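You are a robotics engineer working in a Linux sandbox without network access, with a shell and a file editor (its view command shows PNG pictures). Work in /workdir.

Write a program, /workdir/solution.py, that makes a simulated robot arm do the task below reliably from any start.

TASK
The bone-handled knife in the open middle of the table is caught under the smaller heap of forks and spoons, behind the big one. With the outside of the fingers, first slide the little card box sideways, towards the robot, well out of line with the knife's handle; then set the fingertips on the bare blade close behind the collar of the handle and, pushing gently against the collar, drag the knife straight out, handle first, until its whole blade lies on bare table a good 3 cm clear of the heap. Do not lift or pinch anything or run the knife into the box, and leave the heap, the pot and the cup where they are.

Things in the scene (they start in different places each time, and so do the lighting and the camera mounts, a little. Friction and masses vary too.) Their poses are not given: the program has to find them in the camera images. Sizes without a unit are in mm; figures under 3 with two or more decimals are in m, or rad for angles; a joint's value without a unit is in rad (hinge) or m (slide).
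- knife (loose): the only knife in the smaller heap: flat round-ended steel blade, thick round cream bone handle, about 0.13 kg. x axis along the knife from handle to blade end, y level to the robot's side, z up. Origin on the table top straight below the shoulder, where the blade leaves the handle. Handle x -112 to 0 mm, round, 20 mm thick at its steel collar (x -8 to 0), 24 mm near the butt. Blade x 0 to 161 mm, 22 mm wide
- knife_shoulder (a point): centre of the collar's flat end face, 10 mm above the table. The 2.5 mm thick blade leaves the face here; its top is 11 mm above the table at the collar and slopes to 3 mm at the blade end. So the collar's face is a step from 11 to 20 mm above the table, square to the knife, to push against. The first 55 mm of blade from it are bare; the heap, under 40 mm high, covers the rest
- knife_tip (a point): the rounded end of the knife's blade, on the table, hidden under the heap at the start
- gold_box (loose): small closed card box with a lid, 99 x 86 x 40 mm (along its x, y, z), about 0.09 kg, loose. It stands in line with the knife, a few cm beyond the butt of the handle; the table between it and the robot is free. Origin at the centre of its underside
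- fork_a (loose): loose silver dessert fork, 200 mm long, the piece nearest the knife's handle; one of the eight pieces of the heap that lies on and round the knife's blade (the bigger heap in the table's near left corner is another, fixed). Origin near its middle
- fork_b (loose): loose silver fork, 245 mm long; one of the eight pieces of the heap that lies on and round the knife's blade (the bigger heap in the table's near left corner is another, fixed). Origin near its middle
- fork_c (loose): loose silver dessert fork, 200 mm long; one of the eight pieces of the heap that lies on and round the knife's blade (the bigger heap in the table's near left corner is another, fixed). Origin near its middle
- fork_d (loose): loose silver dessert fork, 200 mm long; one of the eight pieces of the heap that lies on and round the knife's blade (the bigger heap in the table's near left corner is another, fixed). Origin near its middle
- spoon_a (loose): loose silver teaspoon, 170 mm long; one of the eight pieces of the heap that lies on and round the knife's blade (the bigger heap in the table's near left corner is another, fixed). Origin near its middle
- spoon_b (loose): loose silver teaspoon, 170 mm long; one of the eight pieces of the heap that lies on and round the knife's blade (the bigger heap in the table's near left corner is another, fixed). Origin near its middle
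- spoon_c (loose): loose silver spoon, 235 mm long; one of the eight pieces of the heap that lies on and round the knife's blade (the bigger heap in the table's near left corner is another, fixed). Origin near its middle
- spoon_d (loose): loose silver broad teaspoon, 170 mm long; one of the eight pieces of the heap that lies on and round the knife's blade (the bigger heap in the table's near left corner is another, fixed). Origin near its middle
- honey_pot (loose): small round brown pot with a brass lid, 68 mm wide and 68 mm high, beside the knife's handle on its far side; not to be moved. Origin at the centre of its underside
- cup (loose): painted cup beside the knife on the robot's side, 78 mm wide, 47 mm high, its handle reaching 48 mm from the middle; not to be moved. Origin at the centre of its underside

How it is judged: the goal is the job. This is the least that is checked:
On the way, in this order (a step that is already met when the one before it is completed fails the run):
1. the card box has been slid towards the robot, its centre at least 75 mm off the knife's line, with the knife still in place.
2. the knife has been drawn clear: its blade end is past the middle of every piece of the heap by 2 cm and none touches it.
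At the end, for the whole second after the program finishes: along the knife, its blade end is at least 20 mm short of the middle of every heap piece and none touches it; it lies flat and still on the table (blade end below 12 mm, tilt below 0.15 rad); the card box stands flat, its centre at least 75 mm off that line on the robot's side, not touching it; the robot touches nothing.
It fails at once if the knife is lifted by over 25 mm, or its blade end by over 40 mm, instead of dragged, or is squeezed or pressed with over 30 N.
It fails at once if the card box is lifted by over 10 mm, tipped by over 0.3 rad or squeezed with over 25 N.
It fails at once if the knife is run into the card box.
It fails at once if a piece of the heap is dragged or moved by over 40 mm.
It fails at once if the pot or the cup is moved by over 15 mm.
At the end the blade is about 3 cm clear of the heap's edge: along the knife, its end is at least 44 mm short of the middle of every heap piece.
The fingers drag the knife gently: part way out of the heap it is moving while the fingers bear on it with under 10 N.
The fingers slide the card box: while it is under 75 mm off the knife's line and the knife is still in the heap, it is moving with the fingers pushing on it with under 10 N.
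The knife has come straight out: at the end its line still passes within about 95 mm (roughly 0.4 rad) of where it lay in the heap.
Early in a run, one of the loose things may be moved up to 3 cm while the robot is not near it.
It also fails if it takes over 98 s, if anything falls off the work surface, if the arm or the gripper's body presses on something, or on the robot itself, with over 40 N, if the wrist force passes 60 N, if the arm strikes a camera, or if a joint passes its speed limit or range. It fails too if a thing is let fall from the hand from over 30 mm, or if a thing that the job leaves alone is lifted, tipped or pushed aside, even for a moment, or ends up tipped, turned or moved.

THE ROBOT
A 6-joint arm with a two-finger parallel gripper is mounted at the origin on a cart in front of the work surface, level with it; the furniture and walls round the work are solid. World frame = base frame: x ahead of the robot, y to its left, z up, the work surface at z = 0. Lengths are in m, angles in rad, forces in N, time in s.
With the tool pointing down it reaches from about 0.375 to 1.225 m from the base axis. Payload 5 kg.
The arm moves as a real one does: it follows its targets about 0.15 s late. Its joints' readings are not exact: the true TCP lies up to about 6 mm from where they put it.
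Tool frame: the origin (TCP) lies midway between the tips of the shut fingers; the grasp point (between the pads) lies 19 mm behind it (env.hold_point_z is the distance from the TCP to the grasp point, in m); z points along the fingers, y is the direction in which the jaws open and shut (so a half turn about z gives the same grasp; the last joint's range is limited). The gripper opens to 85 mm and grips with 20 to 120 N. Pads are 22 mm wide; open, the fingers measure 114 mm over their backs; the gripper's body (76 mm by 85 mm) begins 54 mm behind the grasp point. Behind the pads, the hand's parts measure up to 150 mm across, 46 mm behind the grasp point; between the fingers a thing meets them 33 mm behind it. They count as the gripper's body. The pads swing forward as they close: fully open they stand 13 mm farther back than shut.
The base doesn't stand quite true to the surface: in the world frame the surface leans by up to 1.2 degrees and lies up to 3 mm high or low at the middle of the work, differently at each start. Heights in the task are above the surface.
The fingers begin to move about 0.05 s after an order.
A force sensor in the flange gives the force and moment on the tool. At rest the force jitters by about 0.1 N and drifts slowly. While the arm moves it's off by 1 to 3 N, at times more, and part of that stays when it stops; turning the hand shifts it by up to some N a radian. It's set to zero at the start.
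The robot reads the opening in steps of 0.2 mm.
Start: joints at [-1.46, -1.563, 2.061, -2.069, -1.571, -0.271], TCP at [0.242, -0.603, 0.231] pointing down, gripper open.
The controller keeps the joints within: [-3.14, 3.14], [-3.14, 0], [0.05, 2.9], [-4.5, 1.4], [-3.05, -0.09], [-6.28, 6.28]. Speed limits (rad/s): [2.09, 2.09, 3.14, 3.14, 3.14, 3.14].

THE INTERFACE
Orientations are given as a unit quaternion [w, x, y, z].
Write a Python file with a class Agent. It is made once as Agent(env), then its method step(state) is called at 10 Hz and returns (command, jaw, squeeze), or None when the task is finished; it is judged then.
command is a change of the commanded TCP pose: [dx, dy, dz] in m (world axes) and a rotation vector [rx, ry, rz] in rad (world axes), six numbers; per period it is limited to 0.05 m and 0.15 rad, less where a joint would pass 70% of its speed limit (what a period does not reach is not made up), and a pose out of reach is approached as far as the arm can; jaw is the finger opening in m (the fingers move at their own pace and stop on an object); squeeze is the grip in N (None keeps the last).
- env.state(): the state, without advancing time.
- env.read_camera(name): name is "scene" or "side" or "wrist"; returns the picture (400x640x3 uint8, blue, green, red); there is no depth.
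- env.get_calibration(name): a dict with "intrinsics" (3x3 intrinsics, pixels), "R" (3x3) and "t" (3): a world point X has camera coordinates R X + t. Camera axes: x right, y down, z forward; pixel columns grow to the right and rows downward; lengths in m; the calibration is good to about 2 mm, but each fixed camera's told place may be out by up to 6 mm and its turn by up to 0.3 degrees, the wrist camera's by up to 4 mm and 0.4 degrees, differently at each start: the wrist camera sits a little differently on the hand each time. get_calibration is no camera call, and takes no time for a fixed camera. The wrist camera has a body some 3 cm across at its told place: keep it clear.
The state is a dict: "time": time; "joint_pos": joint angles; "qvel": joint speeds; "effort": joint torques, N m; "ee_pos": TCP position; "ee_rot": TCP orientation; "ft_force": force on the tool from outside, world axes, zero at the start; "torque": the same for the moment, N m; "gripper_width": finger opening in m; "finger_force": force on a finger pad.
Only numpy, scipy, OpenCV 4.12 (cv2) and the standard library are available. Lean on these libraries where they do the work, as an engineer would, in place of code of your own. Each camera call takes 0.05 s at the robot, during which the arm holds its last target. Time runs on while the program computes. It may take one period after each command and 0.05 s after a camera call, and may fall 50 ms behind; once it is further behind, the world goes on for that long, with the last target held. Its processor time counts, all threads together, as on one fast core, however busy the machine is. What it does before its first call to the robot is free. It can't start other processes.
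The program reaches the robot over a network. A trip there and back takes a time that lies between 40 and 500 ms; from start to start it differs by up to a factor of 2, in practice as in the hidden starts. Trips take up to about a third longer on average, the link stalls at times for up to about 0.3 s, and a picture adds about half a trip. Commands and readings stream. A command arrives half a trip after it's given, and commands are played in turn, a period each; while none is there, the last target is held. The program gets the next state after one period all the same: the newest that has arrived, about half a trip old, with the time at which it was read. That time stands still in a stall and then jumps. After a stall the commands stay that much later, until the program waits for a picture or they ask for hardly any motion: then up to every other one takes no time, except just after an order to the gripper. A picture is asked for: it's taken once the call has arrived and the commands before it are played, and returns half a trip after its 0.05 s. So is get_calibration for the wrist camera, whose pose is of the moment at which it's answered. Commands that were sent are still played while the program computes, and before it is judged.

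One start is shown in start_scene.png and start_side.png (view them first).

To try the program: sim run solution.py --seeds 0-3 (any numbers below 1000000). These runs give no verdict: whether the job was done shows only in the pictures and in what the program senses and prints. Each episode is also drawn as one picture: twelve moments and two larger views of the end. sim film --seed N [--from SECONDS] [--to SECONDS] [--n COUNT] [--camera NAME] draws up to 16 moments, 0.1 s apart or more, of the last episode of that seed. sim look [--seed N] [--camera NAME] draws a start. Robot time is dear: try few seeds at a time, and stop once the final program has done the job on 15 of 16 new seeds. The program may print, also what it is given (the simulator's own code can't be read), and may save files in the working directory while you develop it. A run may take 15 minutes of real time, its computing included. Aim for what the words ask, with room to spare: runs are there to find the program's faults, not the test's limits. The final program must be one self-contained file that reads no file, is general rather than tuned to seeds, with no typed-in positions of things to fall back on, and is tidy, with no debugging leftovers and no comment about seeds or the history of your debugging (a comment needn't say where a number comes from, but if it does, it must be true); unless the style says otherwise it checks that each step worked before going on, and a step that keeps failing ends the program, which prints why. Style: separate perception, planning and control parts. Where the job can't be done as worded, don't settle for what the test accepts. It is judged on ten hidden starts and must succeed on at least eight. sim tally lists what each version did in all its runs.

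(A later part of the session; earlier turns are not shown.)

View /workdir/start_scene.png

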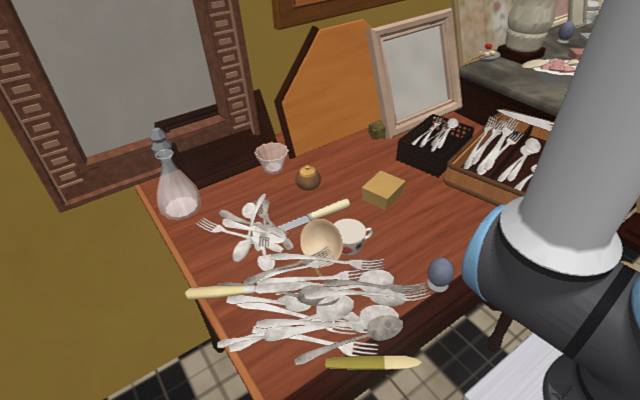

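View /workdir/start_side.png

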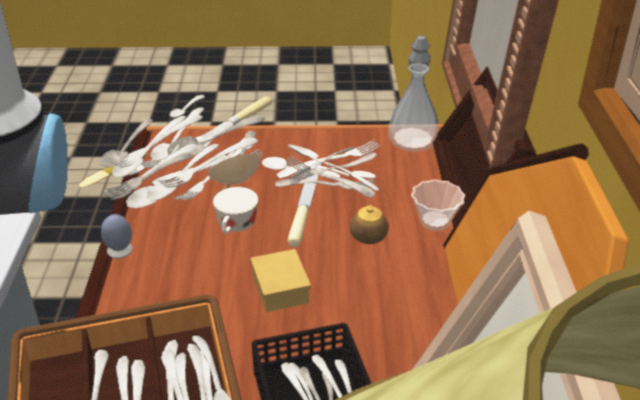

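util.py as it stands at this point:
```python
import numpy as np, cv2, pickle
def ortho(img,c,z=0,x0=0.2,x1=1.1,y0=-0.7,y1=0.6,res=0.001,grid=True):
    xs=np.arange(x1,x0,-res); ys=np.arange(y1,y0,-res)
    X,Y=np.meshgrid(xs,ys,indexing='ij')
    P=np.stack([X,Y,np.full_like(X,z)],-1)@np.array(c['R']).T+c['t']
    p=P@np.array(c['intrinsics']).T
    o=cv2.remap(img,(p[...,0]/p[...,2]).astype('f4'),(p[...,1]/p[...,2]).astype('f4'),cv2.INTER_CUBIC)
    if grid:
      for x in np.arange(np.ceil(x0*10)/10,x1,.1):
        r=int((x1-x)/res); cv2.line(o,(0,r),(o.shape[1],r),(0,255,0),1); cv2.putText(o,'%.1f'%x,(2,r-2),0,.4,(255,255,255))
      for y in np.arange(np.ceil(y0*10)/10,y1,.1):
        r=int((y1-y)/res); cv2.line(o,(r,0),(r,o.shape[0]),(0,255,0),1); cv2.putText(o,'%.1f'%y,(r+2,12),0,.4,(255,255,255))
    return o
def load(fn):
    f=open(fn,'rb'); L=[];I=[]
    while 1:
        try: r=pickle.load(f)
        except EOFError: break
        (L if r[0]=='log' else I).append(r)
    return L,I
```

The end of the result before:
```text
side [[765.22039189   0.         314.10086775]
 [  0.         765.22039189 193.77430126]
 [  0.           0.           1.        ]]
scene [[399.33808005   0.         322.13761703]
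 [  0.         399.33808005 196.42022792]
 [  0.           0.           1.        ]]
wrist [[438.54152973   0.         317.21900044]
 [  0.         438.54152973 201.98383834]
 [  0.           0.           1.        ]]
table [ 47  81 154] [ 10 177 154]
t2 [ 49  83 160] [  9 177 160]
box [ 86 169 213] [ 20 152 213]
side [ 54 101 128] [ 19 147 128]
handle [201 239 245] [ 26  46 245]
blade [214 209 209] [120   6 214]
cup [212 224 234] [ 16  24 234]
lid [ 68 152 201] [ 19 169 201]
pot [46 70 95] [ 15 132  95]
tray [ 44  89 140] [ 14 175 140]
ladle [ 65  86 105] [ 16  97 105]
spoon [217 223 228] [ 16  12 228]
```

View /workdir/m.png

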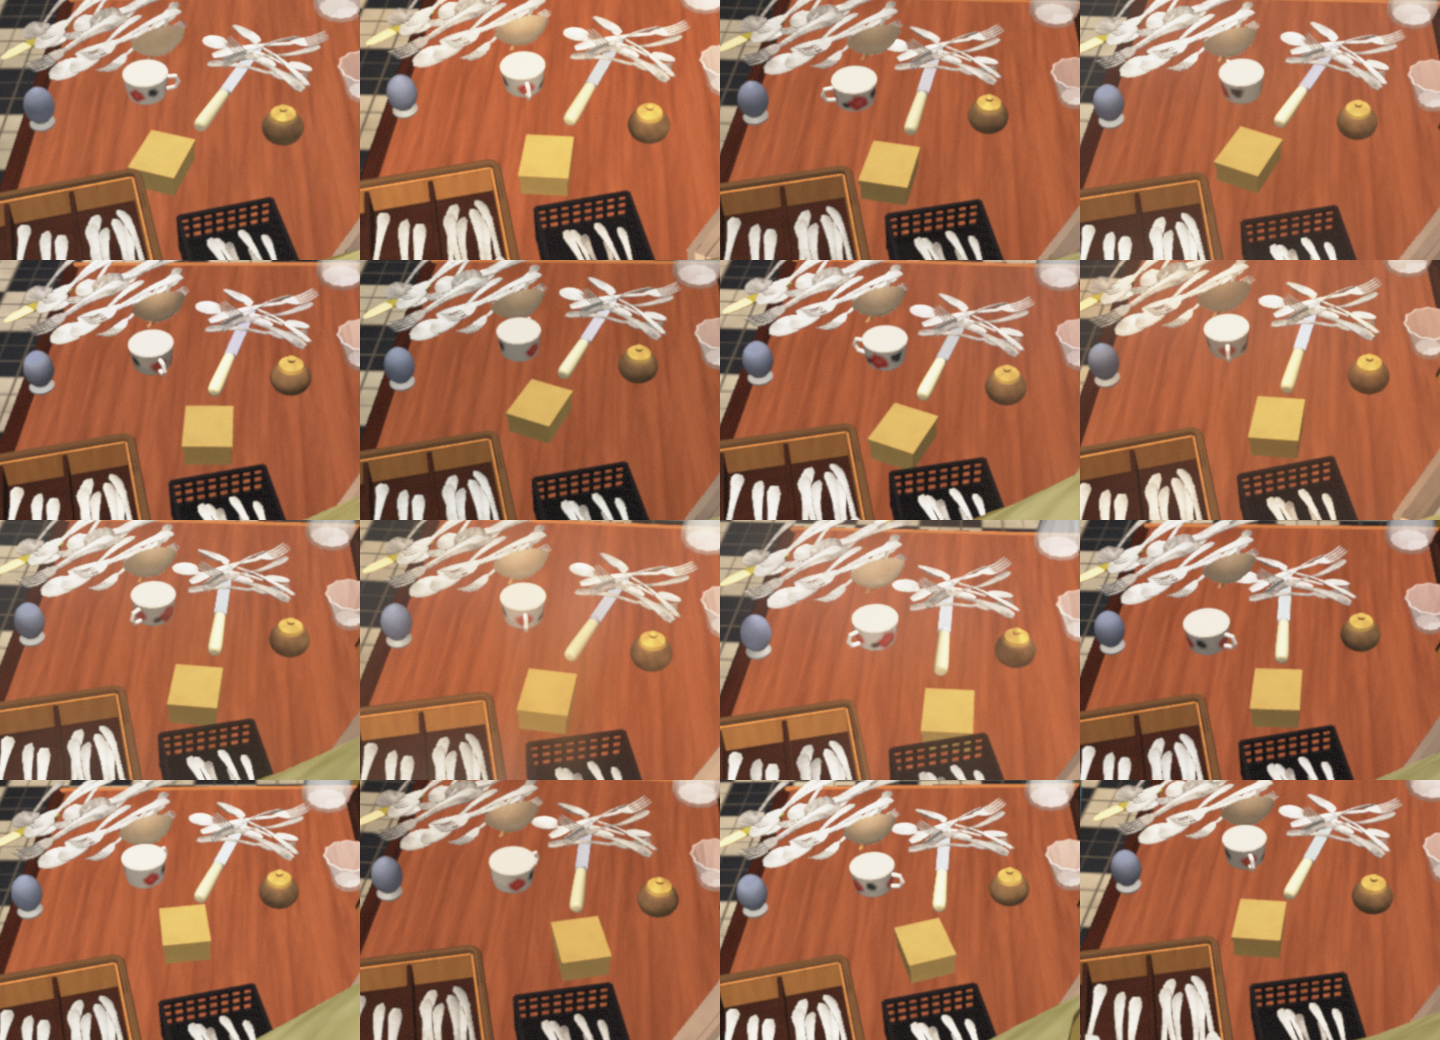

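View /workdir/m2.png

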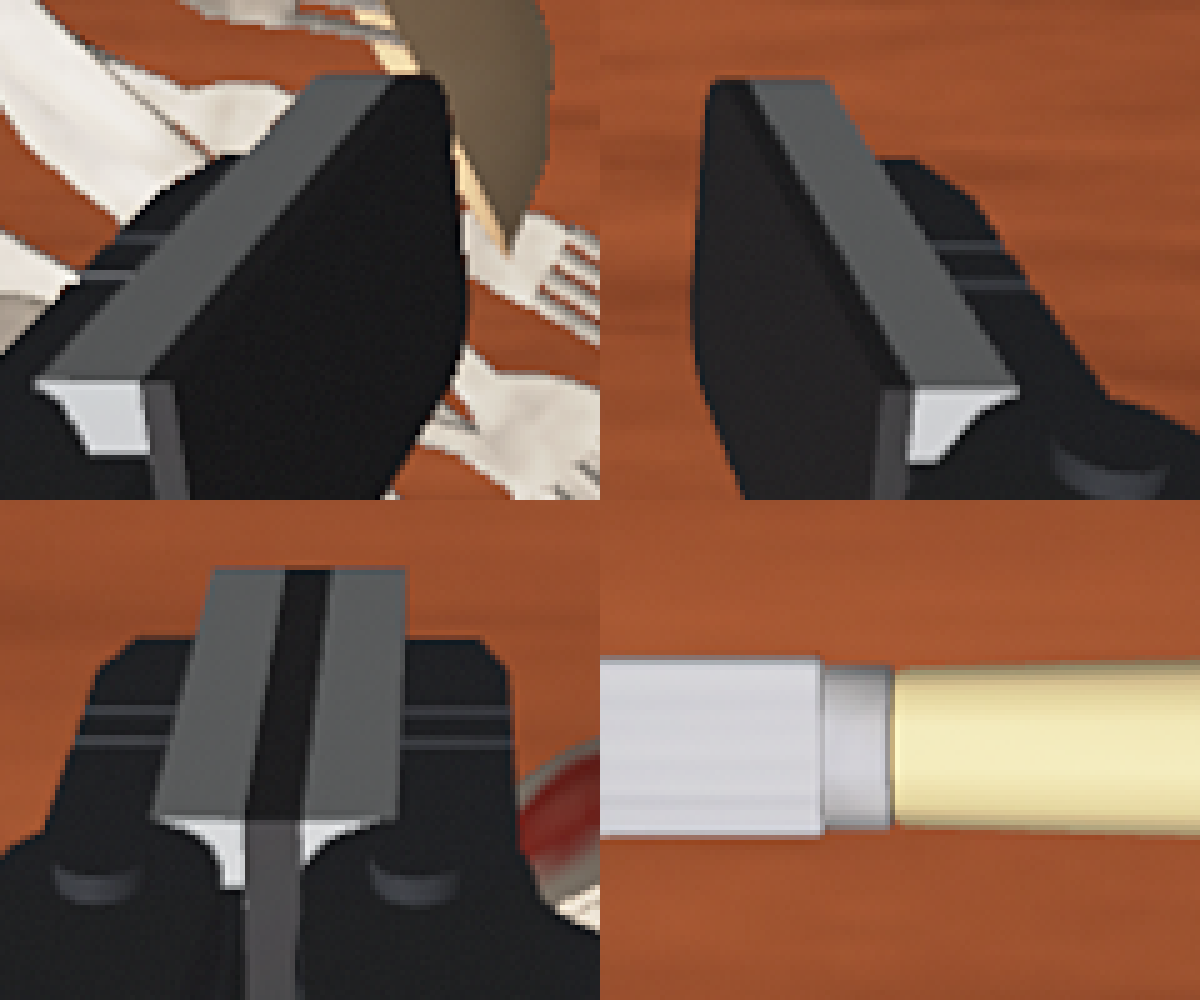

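```bash
cd /workdir; python3 -c "
from util import *
L,I=load('d/s0.pkl')
rows=[]
for z in (0.05,0.075,0.1):
  rows.append(np.hstack([cv2.resize(ortho(I[k][1],I[k][2],z=z,x0=.4,x1=.72,y0=0.0,y1=.32,res=.0008),(400,400)) for k in (2,3,4)]))
cv2.imwrite('m.png',np.vstack(rows))
cv2.imwrite('m2.png',np.vstack([np.hstack([ortho(I[k][1],I[k][2],z=z,x0=.3,x1=.85,y0=-.35,y1=.1) for k in (2,3,4)]) for z in (0,.07)]))
"
```

View /workdir/m.png

View /workdir/m2.png

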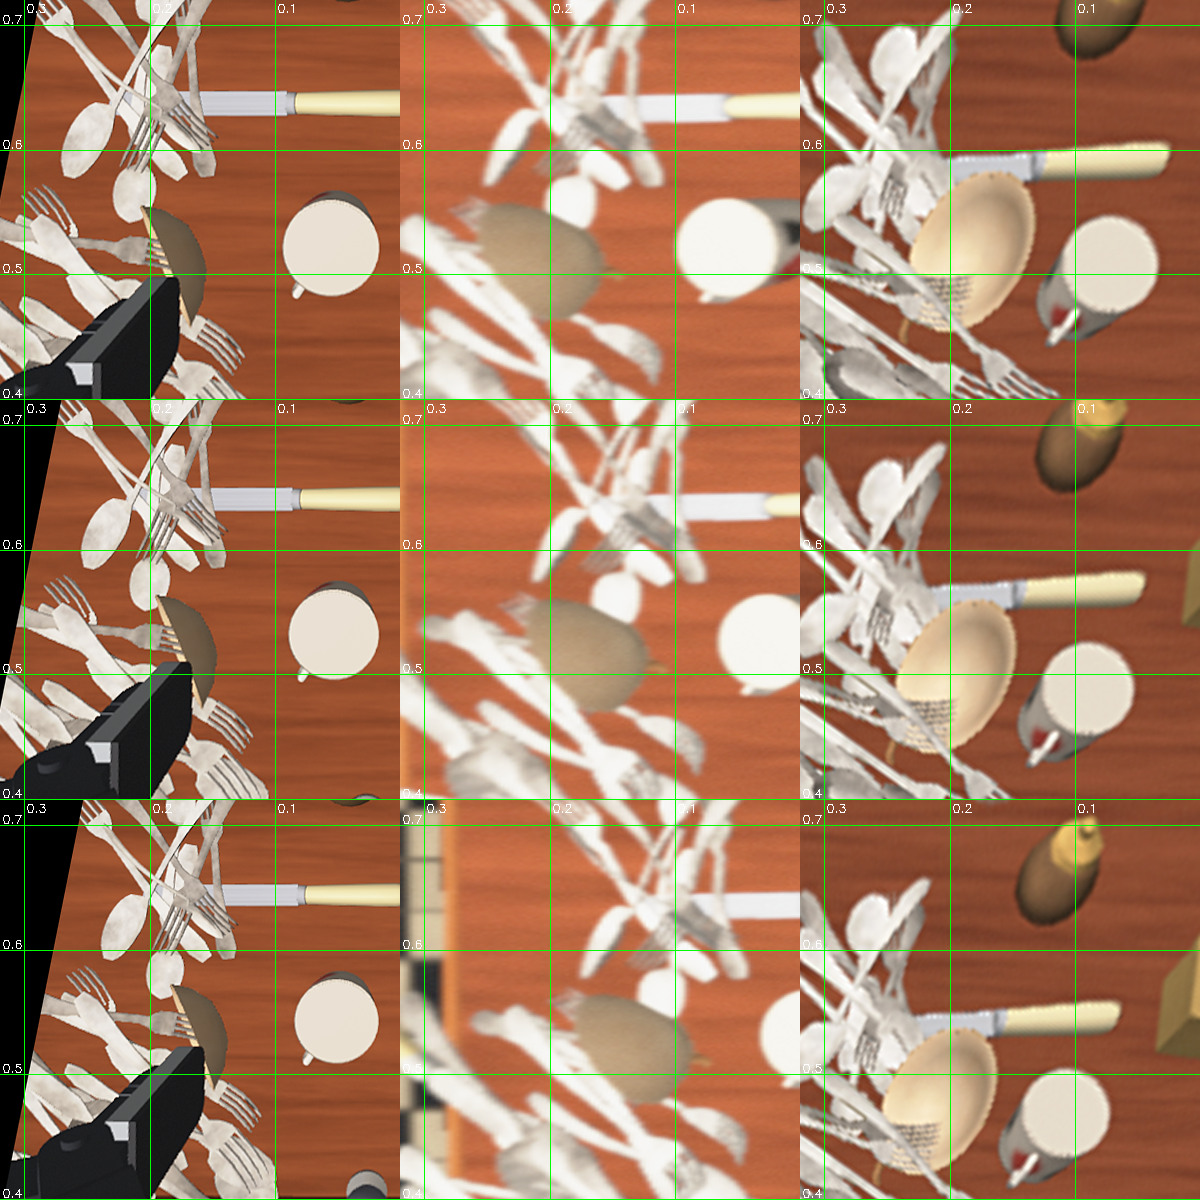

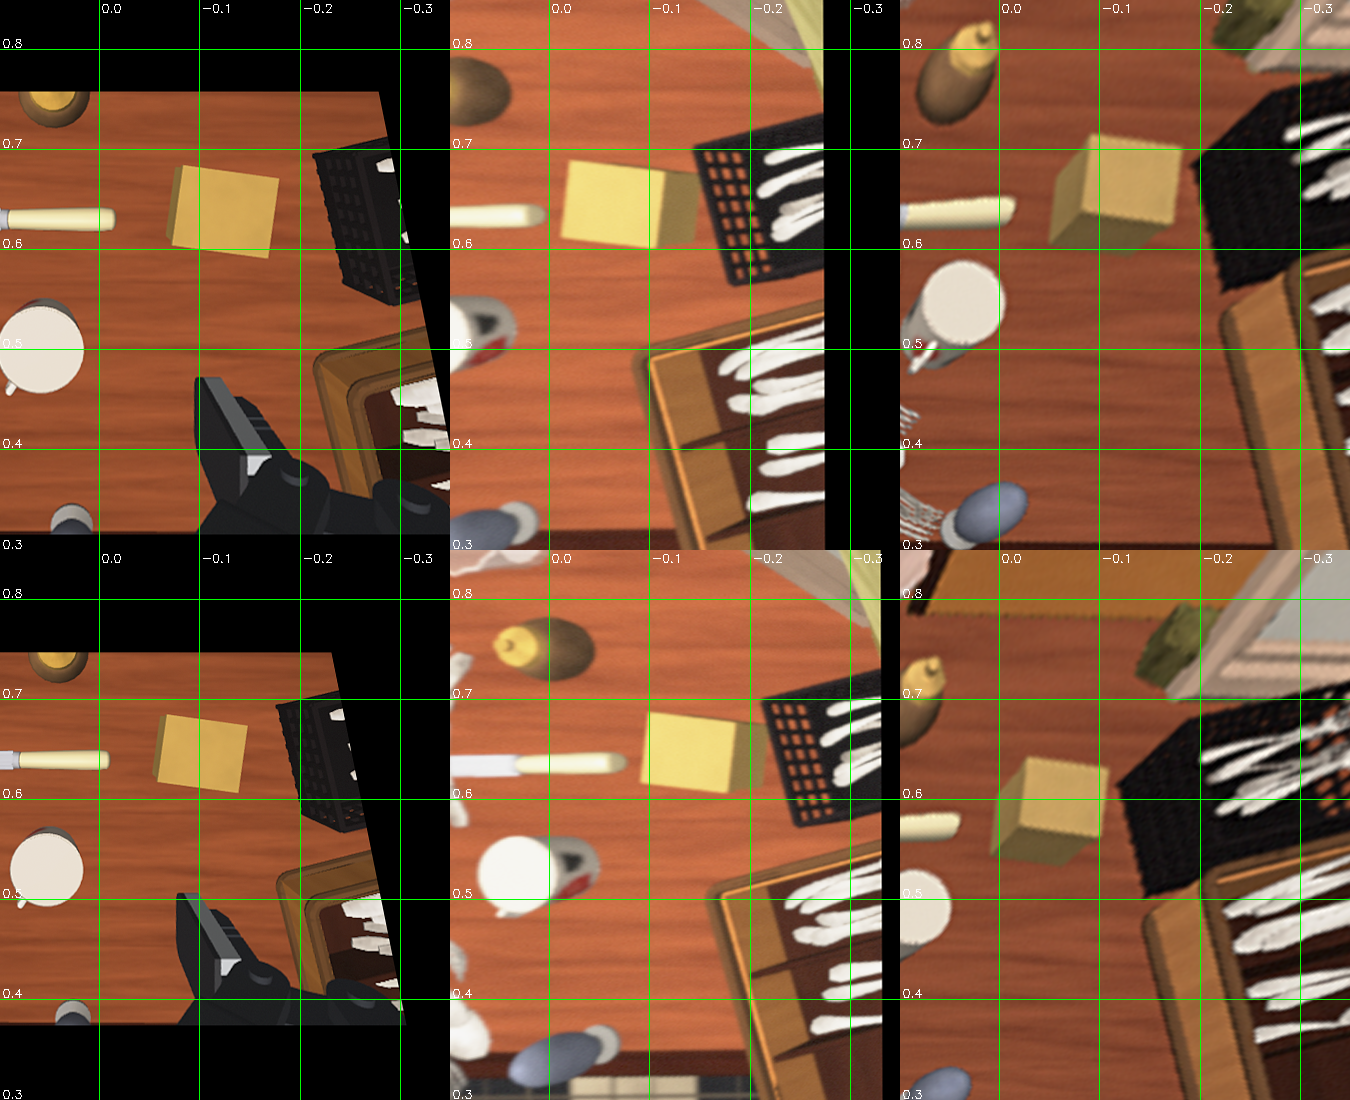

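```bash
cd /workdir; cat > fitpad.py <<'E'
from util import *
from scipy.spatial.transform import Rotation as Ro
from scipy.optimize import least_squares
np.set_printoptions(precision=2,suppress=True,linewidth=150)
L,I=load('d/s0.pkl'); n,im,c,st,p=I[2]
R=Ro.from_quat(np.roll(st['ee_rot'],-1)).as_matrix(); C=R.T@(-c['R'].T@c['t']-st['ee_pos'])*1e3; Rc=c['R']@R; K=c['intrinsics']
obs=[(1,-1,1,0,133.5,279.5),(1,-1,0,0,149.1,279.9),(1,-1,1,1,76.5,340.5),(1,-1,0,1,97.9,340.5),(1,1,0,0,429.5,280.5),(1,1,1,0,445.1,280.5),(1,1,0,1,461.9,342.1),(1,1,1,1,483.5,342.1),
(0,-1,1,0,272.5,263.3),(0,-1,0,0,286.7,263.3),(0,1,0,0,296.3,263.5),(0,1,1,0,310.7,263.5),(0,-1,1,1,259.9,313.1),(0,-1,0,1,278.7,313.1),(0,1,0,1,289.9,313.5),(0,1,1,1,309.1,313.5)]
def res(x):
    r=[]
    for op,s,out,top,u,v in obs:
        P=np.array([11,s*(op*x[9]/2+x[6]+out*x[7]),-op*x[8]-top*x[10]])
        q=K@Ro.from_rotvec(x[3:6]*1e-3).as_matrix()@Rc@(P-C-x[:3]); r+=[q[0]/q[2]-u,q[1]/q[2]-v]
    return np.r_[r,x[3:6]/20,(x[9]-85)*1,(x[10]-37.5)*2]
s=least_squares(res,np.r_[np.zeros(6),1.5,5,13,85,37.5]);print(s.x,s.fun)
E
python3 fitpad.py
```

```text
[  2.2   -0.22  -3.62 -21.68  -0.34   3.51   1.68   5.25  14.02  87.57  35.93] [ 1.02 -0.11  1.43 -0.45 -0.4   0.21 -0.68  0.29 -1.64 -0.05 -1.21  0.01  1.07  0.03  0.6   0.11 -0.18 -0.05  0.26  0.    0.04 -0.16  0.28 -0.11
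 -0.47  0.12 -0.48  0.19  0.36 -0.17 -0.05 -0.1  -1.08 -0.02  0.18  2.57 -3.13]
```

```bash
cd /workdir; sed -i 's/op\*x\[9\]\/2+x\[6\]/op*(x[9]\/2-top*x[11])+x[6]/; s/85,37.5\]/85,37.5,0]/' fitpad.py; python3 fitpad.py; sed -i 's/(x\[9\]-85)\*1/(x[9]-85)*.01/;s/x\[3:6\]\/20/x[3:6]\/3/' fitpad.py;  python3 fitpad.py
python3 -c "
from util import *
L,I=load('d/s0.pkl')
# multi-view check for distortion: box top corners and straightness of the knife
for k in (2,5,6):
  im=I[k][1].astype('f4'); g=im[...,2]-im[...,1]
  r0={2:138,5:155,6:181}[k]
  out=[]
  for u in {2:range(185,345,15),5:range(5,215,15),6:range(205,490,20)}[k]:
    c=g[r0-28:r0+29,u-2:u+3].mean(1); w=np.clip((55-c)/30,0,1); out.append(round(float((w*np.arange(r0-28,r0+29)).sum()/w.sum()),2))
  print(out)
"
```

```text
[ -3.32  -1.16  -1.97 -50.84  -4.71   4.44   1.6    5.06  14.23  86.04  36.89   1.47] [-0.1  -0.44  0.21 -0.78 -0.09  0.42 -0.07  0.49 -0.39 -0.29 -0.17 -0.23  0.08  0.1  -0.24  0.17  0.28  0.14  0.52  0.2   0.04  0.04  0.07  0.1
 -0.29  0.05 -0.24  0.12  0.46 -0.24  0.1  -0.17 -2.54 -0.24  0.22  1.04 -1.21]
[ 10.48   0.89 -14.05  -0.39   1.26   2.25   1.76   5.73  14.73  96.02  37.5   -0.06] [-0.45  0.26  0.05 -0.1   0.62  0.21  0.16  0.27 -0.47  0.04  0.07  0.08  0.69 -0.27  0.1  -0.21 -0.36 -0.1   0.22 -0.07 -0.32 -0.24  0.06 -0.21
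 -0.19  0.19 -0.23  0.24  0.06 -0.12 -0.38 -0.07 -0.13  0.42  0.75  0.11 -0.  ]
[137.71, 137.74, 137.72, 137.71, 137.5, 137.5, 137.36, 137.49, 137.26, 137.31, 137.46]
[153.99, 154.0, 154.0, 153.99, 154.0, 153.95, 153.88, 153.68, 153.79, 153.68, 153.8, 153.67, 153.55, 153.78]
[178.5, 178.5, 178.73, 178.71, 178.71, 179.02, 178.97, 179.0, 178.96, 179.09, 179.06, 179.25, 179.09, 179.08, 179.0]
```

```bash
cd /workdir; cat > solution.py <<'E'
"""Slide the card box aside, then drag the knife out of the heap by its collar.

Perception  measures the box, the knife and the heap's edge in wrist pictures.
Planning    turns those measurements into hand poses and strokes.
Control     moves the arm; its motions are generators yielding one command a period.
Agent       runs the steps in order and checks each one.

Lengths are in m, angles in rad, forces in N.  The hand always points down, so
its pose is a TCP position and a yaw (the heading of the tool's x axis, which
is the side the wrist camera is on).
"""
from dataclasses import dataclass

import cv2
import numpy as np
from scipy.ndimage import gaussian_filter, map_coordinates
from scipy.optimize import least_squares
from scipy.spatial.transform import Rotation

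PERIOD = 0.1
UP = np.array([0.0, 0.0, 1.0])

BOX_SIZE = np.array([0.099, 0.086])
BOX_HEIGHT = 0.040
HANDLE_LENGTH = 0.112
HANDLE_RADIUS = 0.012
COLLAR_LENGTH = 0.008
COLLAR_RADIUS = 0.010
BLADE_LENGTH = 0.161
BLADE_HALF_WIDTH = 0.011
BLADE_HALF_THICKNESS = 0.00125
BLADE_SLOPE = 0.05
BARE_BLADE = 0.055

JAW_OPEN = 0.085
PAD_HALF_WIDTH = 0.011


class StepFailed(Exception):
    """A step did not work and may be tried again."""


class GiveUp(Exception):
    """The job cannot go on."""


def heading(yaw):
    return np.array([np.cos(yaw), np.sin(yaw), 0.0])


def yaw_of(vector):
    return float(np.arctan2(vector[1], vector[0]))


def wrap(angle):
    return (angle + np.pi) % (2 * np.pi) - np.pi


def unit(vectors):
    return vectors / np.linalg.norm(vectors, axis=-1, keepdims=True)


def at_height(point, z):
    return np.array([point[0], point[1], z])


def tool_axes(state):
    return Rotation.from_quat(state["ee_rot"], scalar_first=True).as_matrix()


# ----------------------------------------------------------------- perception

@dataclass
class Box:
    centre: np.ndarray      # middle of the underside
    yaw: float              # heading of the long side


@dataclass
class Knife:
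    shoulder: np.ndarray    # centre of the collar's end face
    yaw: float              # heading from handle to blade end

    @property
    def along(self):
        return heading(self.yaw)

    @property
    def across(self):
        """Level unit vector to the robot's side."""
        return heading(self.yaw + np.pi / 2)

    def point(self, along, across=0.0):
        return (self.shoulder + np.multiply.outer(along, self.along)
                + np.multiply.outer(across, self.across))

    def offset(self, point):
        """How far a point is off the knife's line, to the robot's side."""
        return float((point - self.shoulder) @ self.across)


@dataclass
class Camera:
    """A pinhole camera in some frame: camera coordinates are R (X - centre)."""
    K: np.ndarray
    R: np.ndarray
    centre: np.ndarray

    def project(self, points):
        p = (points - self.centre) @ (self.K @ self.R).T
        return p[..., :2] / p[..., 2:]

    def on_plane(self, pixels, z):
        rays = np.c_[pixels, np.ones(len(pixels))] @ np.linalg.inv(self.K).T @ self.R
        return self.centre + rays * ((z - self.centre[2]) / rays[:, 2:])

    def carried_by(self, state):
        """This camera, given in the tool frame, in the world frame."""
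        axes = tool_axes(state)
        return Camera(self.K, self.R @ axes.T, state["ee_pos"] + axes @ self.centre)


@dataclass
class View:
    image: np.ndarray
    camera: Camera

    def sample(self, points):
        """Colours seen at a 2-D grid of world points; NaN outside the picture."""
        pixels = self.camera.project(points).astype(np.float32)
        return cv2.remap(self.image.astype(np.float32), pixels, None, cv2.INTER_LINEAR,
                         borderValue=(np.nan,) * 3)


def told_mount(calibration, state):
    """The wrist camera in the tool frame, as its calibration has it."""
    R, t = np.asarray(calibration["R"]), np.asarray(calibration["t"])
    axes = tool_axes(state)
    return Camera(np.asarray(calibration["intrinsics"]), R @ axes,
                  axes.T @ (-R.T @ t - state["ee_pos"]))


def open_pad_edges():
    """Points and tangents, in the tool frame, round the grey sides of the open pads."""
    inner, outer = JAW_OPEN / 2 + 0.00155, JAW_OPEN / 2 + 0.00660
    tip, root = -0.0150, -0.0482
    points, tangents = [], []
    for side in (-1, 1):
        corners = np.array([[PAD_HALF_WIDTH, side * y, z] for y, z in
                            ((inner, tip), (outer, tip), (outer, root), (inner, root))])
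        for a, b, count in zip(corners, np.roll(corners, -1, axis=0), (8, 14, 8, 14)):
            points.append(a + np.outer(np.linspace(0.2, 0.8, count), b - a))
            tangents.append(np.tile(unit(b - a), (count, 1)))
    return np.vstack(points), np.vstack(tangents)


def fit_mount(told, image):
    """Correct the camera's mount so that the open pads fall where the picture shows them."""
    points, tangents = open_pad_edges()
    step = unit(told.project(points + 1e-3 * tangents) - told.project(points))
    normals = np.c_[-step[:, 1], step[:, 0]]
    red = image[..., 2].astype(np.float32)
    gradients = [gaussian_filter(red, 0.9, order=order) for order in ((0, 1), (1, 0))]

    def contrast(pixels):
        at = [pixels[..., 1], pixels[..., 0]]
        gx, gy = (map_coordinates(g, at, order=1) for g in gradients)
        return np.abs(gx * normals[:, 0] + gy * normals[:, 1])

    def moved(x):
        return Camera(told.K, Rotation.from_rotvec(x[3:]).as_matrix() @ told.R, told.centre + x[:3])

    span = np.arange(-0.007, 0.0071, 0.0006)
    shifts = np.stack(np.meshgrid(span, span, span), -1).reshape(-1, 3)
    scores = np.minimum(contrast(told.project(points - shifts[:, None])), 12.0).mean(axis=1)
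    x = np.r_[shifts[scores.argmax()], 0.0, 0.0, 0.0]

    reach = np.linspace(-2.0, 2.0, 41)
    for _ in range(3):
        pixels = moved(x).project(points)
        weights = contrast(pixels + reach[:, None, None] * normals) ** 3 + 1e-9
        edges = pixels + (reach @ weights / weights.sum(axis=0))[:, None] * normals
        fit = least_squares(
            lambda p: np.r_[((moved(p).project(points) - edges) * normals).sum(axis=1), p[3:] / 0.004],
            x, loss="soft_l1", f_scale=0.3, x_scale=1e-3)
        x = fit.x
    if scores.max() < 6.0 or np.median(np.abs(fit.fun)) > 0.4:
        raise StepFailed("the finger pads could not be made out in the wrist picture")
    return moved(x)


def colour_blobs(image, low, high):
    """Masks of the sizeable patches within an HSV range."""
    mask = cv2.inRange(cv2.cvtColor(image, cv2.COLOR_BGR2HSV), low, high)
    mask = cv2.morphologyEx(mask, cv2.MORPH_OPEN, np.ones((3, 3), np.uint8))
    count, labels, stats, _ = cv2.connectedComponentsWithStats(mask)
    return [labels == i for i in range(1, count) if stats[i, cv2.CC_STAT_AREA] > 600]


def level_rectangle(camera, mask, z):
    """Centre, (length, width) and yaw of the rectangle round a mask lying at height z."""
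    contours, _ = cv2.findContours(mask.astype(np.uint8), cv2.RETR_EXTERNAL, cv2.CHAIN_APPROX_NONE)
    outline = camera.on_plane(max(contours, key=cv2.contourArea)[:, 0], z)
    centre, size, degrees = cv2.minAreaRect((outline[:, :2] * 1e3).astype(np.float32))
    yaw = np.radians(degrees) + (np.pi / 2 if size[1] > size[0] else 0.0)
    return at_height(np.array(centre) / 1e3, z), np.sort(size)[::-1] / 1e3, yaw


def find_box(view):
    """The box from its gold lid, whose apparent size also gives the table's height."""
    red = view.image[..., 2]
    for blob in colour_blobs(view.image, (16, 95, 90), (28, 215, 255)):
        lid = (blob & (red > 0.86 * np.percentile(red[blob], 70))).astype(np.uint8)
        lid = cv2.morphologyEx(lid, cv2.MORPH_OPEN, np.ones((5, 5), np.uint8))
        if not lid.any():
            continue
        centre, size, yaw = level_rectangle(view.camera, lid, BOX_HEIGHT)
        scale = BOX_SIZE / size
        if np.abs(scale - 1).max() < 0.10 and np.ptp(scale) < 0.05:
            top = view.camera.centre + (centre - view.camera.centre) * scale.mean()
            return Box(top - BOX_HEIGHT * UP, yaw)
    raise StepFailed("the card box is not in sight")


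def find_knife(view, near):
    """The knife, roughly: the cream handle nearest a point, with a steel blade at one end."""
    bone_length = HANDLE_LENGTH - COLLAR_LENGTH
    found = []
    for blob in colour_blobs(view.image, (21, 22, 120), (42, 115, 255)):
        centre, (length, width), yaw = level_rectangle(view.camera, blob, near[2] + COLLAR_RADIUS)
        if abs(length - bone_length) > 0.015 or not 0.014 < width < 0.032:
            continue
        for way in (yaw, yaw + np.pi):
            knife = Knife(centre + heading(way) * (length / 2 + COLLAR_LENGTH), wrap(way))
            blade = view.sample(knife.point(np.linspace(0.008, 0.04, 12))[None])[0]
            if np.mean(blade[:, 0] > 0.8 * blade[:, 2]) > 0.8:
                found.append((np.linalg.norm(centre - near), knife))
    if not found or min(distance for distance, _ in found) > 0.25:
        raise StepFailed("the knife's handle is not in sight")
    return min(found, key=lambda item: item[0])[1]


def crossing(profile, level):
    """Fractional index at which a profile first rises through a level, or NaN."""
    above = np.flatnonzero(profile > level)
    if len(above) == 0 or above[0] == 0:
        return np.nan
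    i = above[0]
    return i - (profile[i] - level) / (profile[i] - profile[i - 1])


def axis_rays(view, knife):
    """Rays that meet the knife's axis, midway between its two outlines, and their stations."""
    stations = np.r_[np.arange(-0.076, -0.012, 0.002), np.arange(0.004, 0.032, 0.002)]
    pitch, half = 0.0002, 130
    colours = view.sample(knife.point(stations[:, None], pitch * np.arange(-half, half + 1)[None]))
    redness = colours[..., 2] - colours[..., 1]
    rays, kept = [], []
    for station, row in zip(stations, redness):
        middle = int(np.argmin(np.nan_to_num(gaussian_filter(row, 30), nan=255.0)))
        edges = []
        for sign, outward in ((1, row[middle:]), (-1, row[middle::-1])):
            rough = crossing(outward, np.median(row[np.r_[:15, -15:0]]) / 2)
            if np.isfinite(rough) and 12 < rough < len(outward) - 14:
                i = int(rough)
                level = (outward[i - 10:i - 5].mean() + outward[i + 6:i + 13].mean()) / 2
                edges.append(pitch * (middle - half + sign * crossing(outward, level)))
        if len(edges) == 2 and 0.017 < edges[0] - edges[1] < 0.028:
            rays.append(unit(knife.point(station, np.array(edges)) - view.camera.centre).sum(axis=0))
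            kept.append(station)
    if len(kept) < 0.6 * len(stations):
        raise StepFailed("the knife's outline is not clear")
    return unit(np.array(rays)), np.array(kept)


def collar_station(view, knife):
    """Where along the knife the collar's end face is, from where steel meets bone."""
    pitch, start = 0.0002, 0.012
    ridge = knife.point(start - pitch * np.arange(200)[:, None], np.linspace(-0.002, 0.002, 9)[None])
    ridge += COLLAR_RADIUS * UP
    blue, green, _ = view.sample(ridge).mean(axis=1).T
    cream = (green - blue) / green
    steel, bone = np.median(cream[:30]), np.median(cream[-30:])
    joint = len(cream) - 1 - crossing(-cream[::-1], -(steel + bone) / 2)
    if not (np.isfinite(joint) and bone - steel > 0.05):
        raise StepFailed("the knife's collar is not clear")
    return start - pitch * joint + COLLAR_LENGTH


def triangulate_knife(views, knife):
    """The knife's line, height and collar from pictures taken on either side of it."""
    for _ in range(2):
        seen = [(view.camera.centre, *axis_rays(view, knife)) for view in views]

        def misses(x):
            across, turn, rise, handle_slope = x
            result = []
            for centre, rays, stations in seen:
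                slope = np.where(stations < 0, handle_slope, -BLADE_SLOPE)
                axis = knife.point(stations, across + turn * stations) + np.outer(rise + slope * stations, UP)
                result.append(((axis - centre) * unit(np.cross(rays, knife.along))).sum(axis=1))
            return np.concatenate(result) * 1e3

        fit = least_squares(misses, np.zeros(4), loss="soft_l1", f_scale=0.1, x_scale=1e-3)
        knife = Knife(knife.point(0.0, fit.x[0]) + fit.x[2] * UP, knife.yaw + fit.x[1])
        knife.shoulder = knife.point(np.mean([collar_station(view, knife) for view in views]))
    if np.median(np.abs(fit.fun)) > 0.3:
        raise StepFailed("the two pictures of the knife disagree")
    return knife


def clutter_map(view, knife, along, across):
    """Which cells of a grid in the knife's frame show something other than the red-brown table."""
    colours = view.sample(knife.point(along[:, None], across[None]))
    blue, green, red = np.moveaxis(colours, -1, 0)
    table = (red > 50) & (green < 0.70 * red) & (red - green > 1.15 * (green - blue))
    return cv2.morphologyEx((~table).astype(np.uint8), cv2.MORPH_OPEN, np.ones((2, 2), np.uint8))


def heap_edge(view, knife):
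    """Distance from the shoulder, along the knife, to the nearest part of the heap."""
    along, across = np.arange(0.03, 0.26, 0.001), np.arange(-0.045, 0.0451, 0.001)
    clutter = clutter_map(view, knife, along, across)
    clutter[np.ix_(along < BLADE_LENGTH + 0.006, np.abs(across) < BLADE_HALF_WIDTH + 0.005)] = 0
    _, labels, stats, _ = cv2.connectedComponentsWithStats(clutter)
    on_line = np.unique(labels[:, np.abs(across) < BLADE_HALF_WIDTH + 0.009])
    rows = [stats[i, cv2.CC_STAT_TOP] for i in on_line if i and stats[i, cv2.CC_STAT_AREA] > 40]
    return float(along[min(rows, default=-1)])


def free_run(view, knife):
    """Length of bare table beyond the butt of the handle, as far as the picture shows."""
    beyond = np.arange(0.012, 0.22, 0.001)
    across = np.arange(-HANDLE_RADIUS, HANDLE_RADIUS, 0.001)
    blocked = clutter_map(view, knife, -HANDLE_LENGTH - beyond, across).mean(axis=1) > 0.25
    return float(beyond[blocked.argmax()] if blocked.any() else beyond[-1])


# ------------------------------------------------------------------- planning

TRAVEL_HEIGHT = 0.11        # fingertips clear of everything round the knife
SURVEY_HEIGHT = 0.30
FIRST_SURVEY = (np.array([0.60, 0.02, SURVEY_HEIGHT]), 0.0)     # over the middle of the table
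BOX_OFFSET_AIM = 0.112
BOX_OFFSET_ENOUGH = 0.092
HEAP_GAP_AIM = 0.045
HEAP_GAP_ENOUGH = 0.034
SET_DOWN_GAP = 0.0035       # between the pads and the collar
PUSH_JAW = 0.025            # two fingers a little apart keep the box from turning


@dataclass
class Stroke:
    """A straight level push with the sides of the pads."""
    start: np.ndarray
    direction: np.ndarray
    length: float
    yaw: float


def box_face(box):
    """Heading of the outward normal of the box's face farthest from the robot, and its depth."""
    quarter = min(range(4), key=lambda k: abs(wrap(box.yaw + k * np.pi / 2)))
    return wrap(box.yaw + quarter * np.pi / 2), BOX_SIZE[quarter % 2] / 2


def plan_box_view(box):
    yaw, _ = box_face(box)
    return box.centre - 0.022 * heading(yaw) + 0.13 * UP, yaw


def plan_survey(knife, along):
    """A pose that has the knife lying across the picture, with the box beside it."""
    return at_height(knife.point(along, 0.10), SURVEY_HEIGHT), wrap(knife.yaw - np.pi / 2)


def plan_knife_views(knife):
    yaw = wrap(knife.yaw + np.pi)
    return [(knife.point(0.012, side * 0.045) + (TRAVEL_HEIGHT - COLLAR_RADIUS) * UP, yaw) for side in (1, -1)]


def plan_box_push(box, knife):
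    """Push through the box's centre, as near straight at the robot's side as friction allows."""
    max_slant, standoff, height = 0.32, 0.012, 0.015
    yaw, depth = box_face(box)
    slant = np.clip(yaw, -max_slant, max_slant)
    direction = -heading(yaw - slant)
    lead_in = (depth + PAD_HALF_WIDTH + standoff) / np.cos(slant)
    slide = (BOX_OFFSET_AIM - knife.offset(box.centre)) / (direction @ knife.across)
    return Stroke(box.centre - lead_in * direction + height * UP, direction,
                  standoff / np.cos(slant) + slide, yaw)


def plan_drag(knife, edge, room):
    """Start on the blade just behind the collar; stop short of whatever is beyond the butt."""
    needed = BLADE_LENGTH - edge + HEAP_GAP_AIM
    length = min(needed, room - 0.008)
    if length < 0.004:
        raise GiveUp("there is no room beyond the handle to draw the knife further")
    start = knife.point(SET_DOWN_GAP + PAD_HALF_WIDTH) + (BLADE_HALF_THICKNESS - BLADE_SLOPE * SET_DOWN_GAP) * UP
    return Stroke(start, -knife.along, SET_DOWN_GAP + length, wrap(knife.yaw + np.pi))


# -------------------------------------------------------------------- control

class Arm:
    """Keeps the commanded pose and offers motions as generators of commands."""

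    def __init__(self, state):
        self.state = state
        self.target = np.array(state["ee_pos"], float)
        self.yaw = yaw_of(tool_axes(state)[:, 0])
        self.jaw = JAW_OPEN
        self.force_zero = np.zeros(3)

    @property
    def position(self):
        return np.asarray(self.state["ee_pos"])

    @property
    def force(self):
        return np.asarray(self.state["ft_force"]) - self.force_zero

    def command(self, target, turn=0.0):
        change = np.r_[target - self.target, 0.0, 0.0, turn]
        self.target, self.yaw = np.array(target), self.yaw + turn
        return change

    def move(self, target, yaw=None, speed=0.35, force_limit=20.0):
        """A straight move with smooth ends; speed is the peak speed."""
        start, start_yaw = self.target, self.yaw
        turn = 0.0 if yaw is None else wrap(yaw - start_yaw)
        seconds = 1.5 * max(np.linalg.norm(target - start) / speed, abs(turn) / 1.2)
        count = int(seconds / PERIOD) + 3
        for u in np.arange(1, count + 1) / count:
            if np.linalg.norm(self.force) > force_limit:
                raise GiveUp("the hand met something unexpected")
            share = u * u * (3 - 2 * u)
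            yield self.command(start + share * (target - start), start_yaw + share * turn - self.yaw)

    def rise(self, z):
        """Straight up, whatever the hand may be touching."""
        if self.target[2] < z:
            yield from self.move(at_height(self.target, z), speed=0.25, force_limit=np.inf)

    def settle(self, tolerance=0.0004):
        """Wait until the readings show the arm at its target and the jaw at its opening."""
        for _ in range(40):
            if (np.linalg.norm(self.position - self.target) < tolerance
                    and abs(wrap(yaw_of(tool_axes(self.state)[:, 0]) - self.yaw)) < 0.004
                    and abs(self.state["gripper_width"] - self.jaw) < 0.002):
                return
            yield np.zeros(6)
        raise GiveUp("the arm does not reach its target")

    def tare(self):
        readings = []
        for _ in range(4):
            yield np.zeros(6)
            readings.append(self.state["ft_force"])
        self.force_zero = np.mean(readings, axis=0)

    def touch_down(self, lowest):
        """Creep down until the fingertips touch, and return that height.

        The arm is stiff and its readings come late, so the target never leads
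        the last reading by more than a fraction of a millimetre: that bounds
        the force however slow the link is.
        """
        lead, top_speed, threshold = 0.00022, 0.0007, 1.5
        while self.force[2] < threshold:
            if self.position[2] < lowest:
                raise StepFailed("the fingertips did not find the blade")
            z = max(self.position[2] - lead, self.target[2] - top_speed * PERIOD)
            yield self.command(at_height(self.target, z))
        return self.position[2]

    def drag(self, end):
        """Move level to a point while the fingertips rest lightly on what is under them."""
        press, stiffness, slope_gain, max_slope = 2.5, 35e3, 0.10, 0.025
        start = self.target
        direction = at_height(end - start, 0.0)
        length = np.linalg.norm(direction)
        direction /= length
        done, slope, speed = 0.0, 0.0, 0.003
        while done < length:
            force = self.force
            if np.linalg.norm(force[:2]) > 14.0 or force[2] > 22.0:
                raise StepFailed("the knife takes too much force")
            ahead = done - (self.position - start) @ direction
            if ahead < 0.012:
                speed = min(speed + 0.0002, 0.012)
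                done = min(done + speed * PERIOD, length)
            correction = (force[2] - press) / stiffness
            slope = np.clip(slope + slope_gain * correction / 0.01, -max_slope, max_slope)
            z = self.position[2] + correction + slope * ahead - press / (2 * stiffness)
            bound = 0.001 + max_slope * done
            z = np.clip(z, start[2] - bound, start[2] + bound)
            yield self.command(at_height(start + done * direction, z))


# ----------------------------------------------------------------------- task

class Agent:
    ATTEMPTS = 3
    SQUEEZE = 20.0

    def __init__(self, env):
        self.env = env
        state = env.state()
        self.arm = Arm(state)
        self.told = self.mount = told_mount(env.get_calibration("wrist"), state)
        self.box = self.knife = self.survey_view = None
        self.script = self.run()

    def step(self, state):
        self.arm.state = state
        command = next(self.script, None)
        return None if command is None else (command, self.arm.jaw, self.SQUEEZE)

    def run(self):
        try:
            yield from self.arm.rise(SURVEY_HEIGHT)
            yield from self.retry("finding the knife and the box", self.find_things)
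            yield from self.retry("sliding the box", self.slide_box)
            yield from self.retry("drawing the knife", self.draw_knife)
            print("Done.")
        except GiveUp as reason:
            print(f"Stopped: {reason}.")
            yield from self.arm.rise(TRAVEL_HEIGHT)

    def retry(self, name, step):
        for attempt in range(self.ATTEMPTS):
            try:
                return (yield from step(attempt))
            except StepFailed as reason:
                print(f"Attempt {attempt + 1} at {name}: {reason}.")
                yield from self.arm.rise(TRAVEL_HEIGHT)
        raise GiveUp(f"{name} failed {self.ATTEMPTS} times")

    def look_from(self, position, yaw):
        yield from self.arm.move(position, yaw)
        yield from self.arm.settle()
        image = self.env.read_camera("wrist")
        yield np.zeros(6)
        return View(image, self.mount.carried_by(self.arm.state))

    def survey(self, along):
        """Find the box and the knife again, from high above the given place on the knife."""
        view = yield from self.look_from(*plan_survey(self.knife, along))
        box = find_box(view)
        self.knife = find_knife(view, self.knife.point(-HANDLE_LENGTH / 2) - COLLAR_RADIUS * UP)
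        self.box, self.survey_view = box, view

    def find_things(self, attempt):
        position, yaw = FIRST_SURVEY
        view = yield from self.look_from(position + attempt * np.array([-0.02, -0.02, 0.03]), yaw)
        self.mount = fit_mount(self.told, view.image)
        view.camera = self.mount.carried_by(self.arm.state)
        self.box = find_box(view)
        self.knife = find_knife(view, self.box.centre)

    def slide_box(self, attempt):
        arm = self.arm
        if attempt:
            yield from self.survey(-0.10)
        if not attempt or self.knife.offset(self.box.centre) < BOX_OFFSET_ENOUGH:
            arm.jaw = JAW_OPEN
            self.box = find_box((yield from self.look_from(*plan_box_view(self.box))))
            push = plan_box_push(self.box, self.knife)
            arm.jaw = PUSH_JAW
            yield from arm.move(push.start + 0.06 * UP, push.yaw, speed=0.2)
            yield from arm.move(push.start, speed=0.08)
            end = push.start + push.length * push.direction
            yield from arm.move(end, speed=0.05, force_limit=12.0)
            yield from arm.move(end - 0.008 * push.direction, speed=0.05)
            yield from arm.rise(TRAVEL_HEIGHT)
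            yield from self.survey(-0.10)
        offset = self.knife.offset(self.box.centre)
        if offset < BOX_OFFSET_ENOUGH:
            raise StepFailed(f"the box is only {offset * 1e3:.0f} mm off the knife's line")
        print(f"The box is {offset * 1e3:.0f} mm off the knife's line.")

    def draw_knife(self, attempt):
        if attempt:
            yield from self.survey(0.0)
        edge = heap_edge(self.survey_view, self.knife)
        if edge - BLADE_LENGTH < HEAP_GAP_ENOUGH:
            yield from self.drag_knife(edge, free_run(self.survey_view, self.knife))
            yield from self.survey(0.10)
            edge = heap_edge(self.survey_view, self.knife)
        gap = edge - BLADE_LENGTH
        if gap < HEAP_GAP_ENOUGH:
            raise StepFailed(f"the blade's end is only {gap * 1e3:.0f} mm clear of the heap")
        print(f"The blade's end is {gap * 1e3:.0f} mm clear of the heap; "
              f"the box is {self.knife.offset(self.box.centre) * 1e3:.0f} mm off its line.")

    def drag_knife(self, edge, room):
        arm = self.arm
        arm.jaw = 0.0
        views = []
        for pose in plan_knife_views(self.knife):
            views.append((yield from self.look_from(*pose)))
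        self.knife = triangulate_knife(views, self.knife)
        drag = plan_drag(self.knife, edge, room)

        yield from arm.move(drag.start + 0.06 * UP, drag.yaw, speed=0.2)
        yield from arm.move(drag.start + 0.003 * UP, speed=0.07)
        yield from arm.settle(0.0001)
        yield from arm.tare()
        blade = yield from arm.touch_down(drag.start[2] - 0.005)

        # With the weight just off the blade, close the gap so that the collar takes the push.
        eased = at_height(drag.start, blade + 0.0003)
        yield arm.command(eased)
        yield from arm.move(eased + (SET_DOWN_GAP + 0.0025) * drag.direction, speed=0.008)
        yield from arm.settle()
        yield from arm.drag(drag.start + drag.length * drag.direction)

        yield from arm.move(arm.target + 0.002 * UP, speed=0.02, force_limit=np.inf)
        yield from arm.move(arm.target + 0.004 * UP - 0.003 * drag.direction, speed=0.02, force_limit=np.inf)
        yield from arm.rise(TRAVEL_HEIGHT)
E
cat > mkdev.sh <<'E'
cat solution.py - > dev.py <<'P'

import pickle, glob, time
_A=Agent
class Agent(_A):
    def __init__(s,env):
        s.fn='d/r%03d.pkl'%time.time_ns() ; s.f=open(s.fn,'wb'); print(s.fn); s.ph=''
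        super().__init__(env)
        a=s.arm
        for nm in ('touch_down','drag'):
            def w(*x,_f=getattr(a,nm),_n=nm):
                s.ph=_n; t=a.state['time']
                try: r=yield from _f(*x)
                finally: s.ph=''
                print(_n,'t %.1f-%.1f'%(t,a.state['time']), 'touch-expected %.2f mm'%((r-x[0]-.005)*1e3) if r else ''); return r
            setattr(a,nm,w)
    def look_from(s,p,y):
        v=yield from super().look_from(p,y)
        pickle.dump(('wrist',v.image,dict(intrinsics=v.camera.K,R=v.camera.R,t=-v.camera.R@v.camera.centre),s.arm.state,(s.told.K,s.told.R,s.told.centre)),s.f); return v
    def survey(s,a):
        k=s.knife
        yield from super().survey(a)
        print('t %.1f'%s.arm.state['time'],'box',(s.box.centre*1e3).round(1),round(box_face(s.box)[0],2),'knife',(s.knife.shoulder*1e3).round(1),round(s.knife.yaw,3),'was',(k.shoulder*1e3).round(1),round(k.yaw,3),'edge %.3f room %.3f'%(heap_edge(s.survey_view,s.knife),free_run(s.survey_view,s.knife)))
    def find_things(s,a):
        yield from super().find_things(a)
        print('mount',((s.mount.centre-s.told.centre)*1e3).round(2),(Rotation.from_matrix(s.mount.R@s.told.R.T).as_rotvec()*1e3).round(1),'box',(s.box.centre*1e3).round(1),round(box_face(s.box)[0],2))
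    def step(s,st):
        r=super().step(st)
        pickle.dump(('log',st,s.arm.target.copy(),s.ph,s.arm.force_zero),s.f); s.f.flush(); return r
P
E
cat > t1.py <<'E'
from util import *
from solution import *
import time
np.set_printoptions(precision=4,suppress=True,linewidth=150)
L,I=load('d/s0.pkl'); n,im,c,st,p=I[2]
told=told_mount(c,st); t=time.time(); m=fit_mount(told,im); print(time.time()-t,(m.centre-told.centre)*1e3,Rotation.from_matrix(m.R@told.R.T).as_rotvec()*1e3)
V=[View(I[k][1],m.carried_by(I[k][3])) for k in (2,5,6)]
b=find_box(V[0]); print(b,find_box(V[1])); k=find_knife(V[0],b.centre); print(k,heap_edge(V[0],k),free_run(V[0],k))
print(triangulate_knife([V[0],V[2]],k)); print(plan_box_push(b,k))
o=cv2.resize(im,None,fx=3,fy=3)
for u in m.project(open_pad_edges()[0]): cv2.circle(o,tuple(np.round(u*3+1).astype(int)),1,(0,255,0),-1)
cv2.imwrite('m.png',o[780:1100,150:1550])
E
python3 t1.py
```

View /workdir/m.png

```text
0.20554614067077637 [ 2.9146 -0.2726  2.4844] [4.5088 1.149  3.3032]
Traceback (most recent call last):
  File "/workdir/t1.py", line 8, in <module>
    b=find_box(V[0]); print(b,find_box(V[1])); k=find_knife(V[0],b.centre); print(k,heap_edge(V[0],k),free_run(V[0],k))
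  File "/workdir/solution.py", line 222, in find_box
    raise StepFailed("the card box is not in sight")
solution.StepFailed: the card box is not in sight
```

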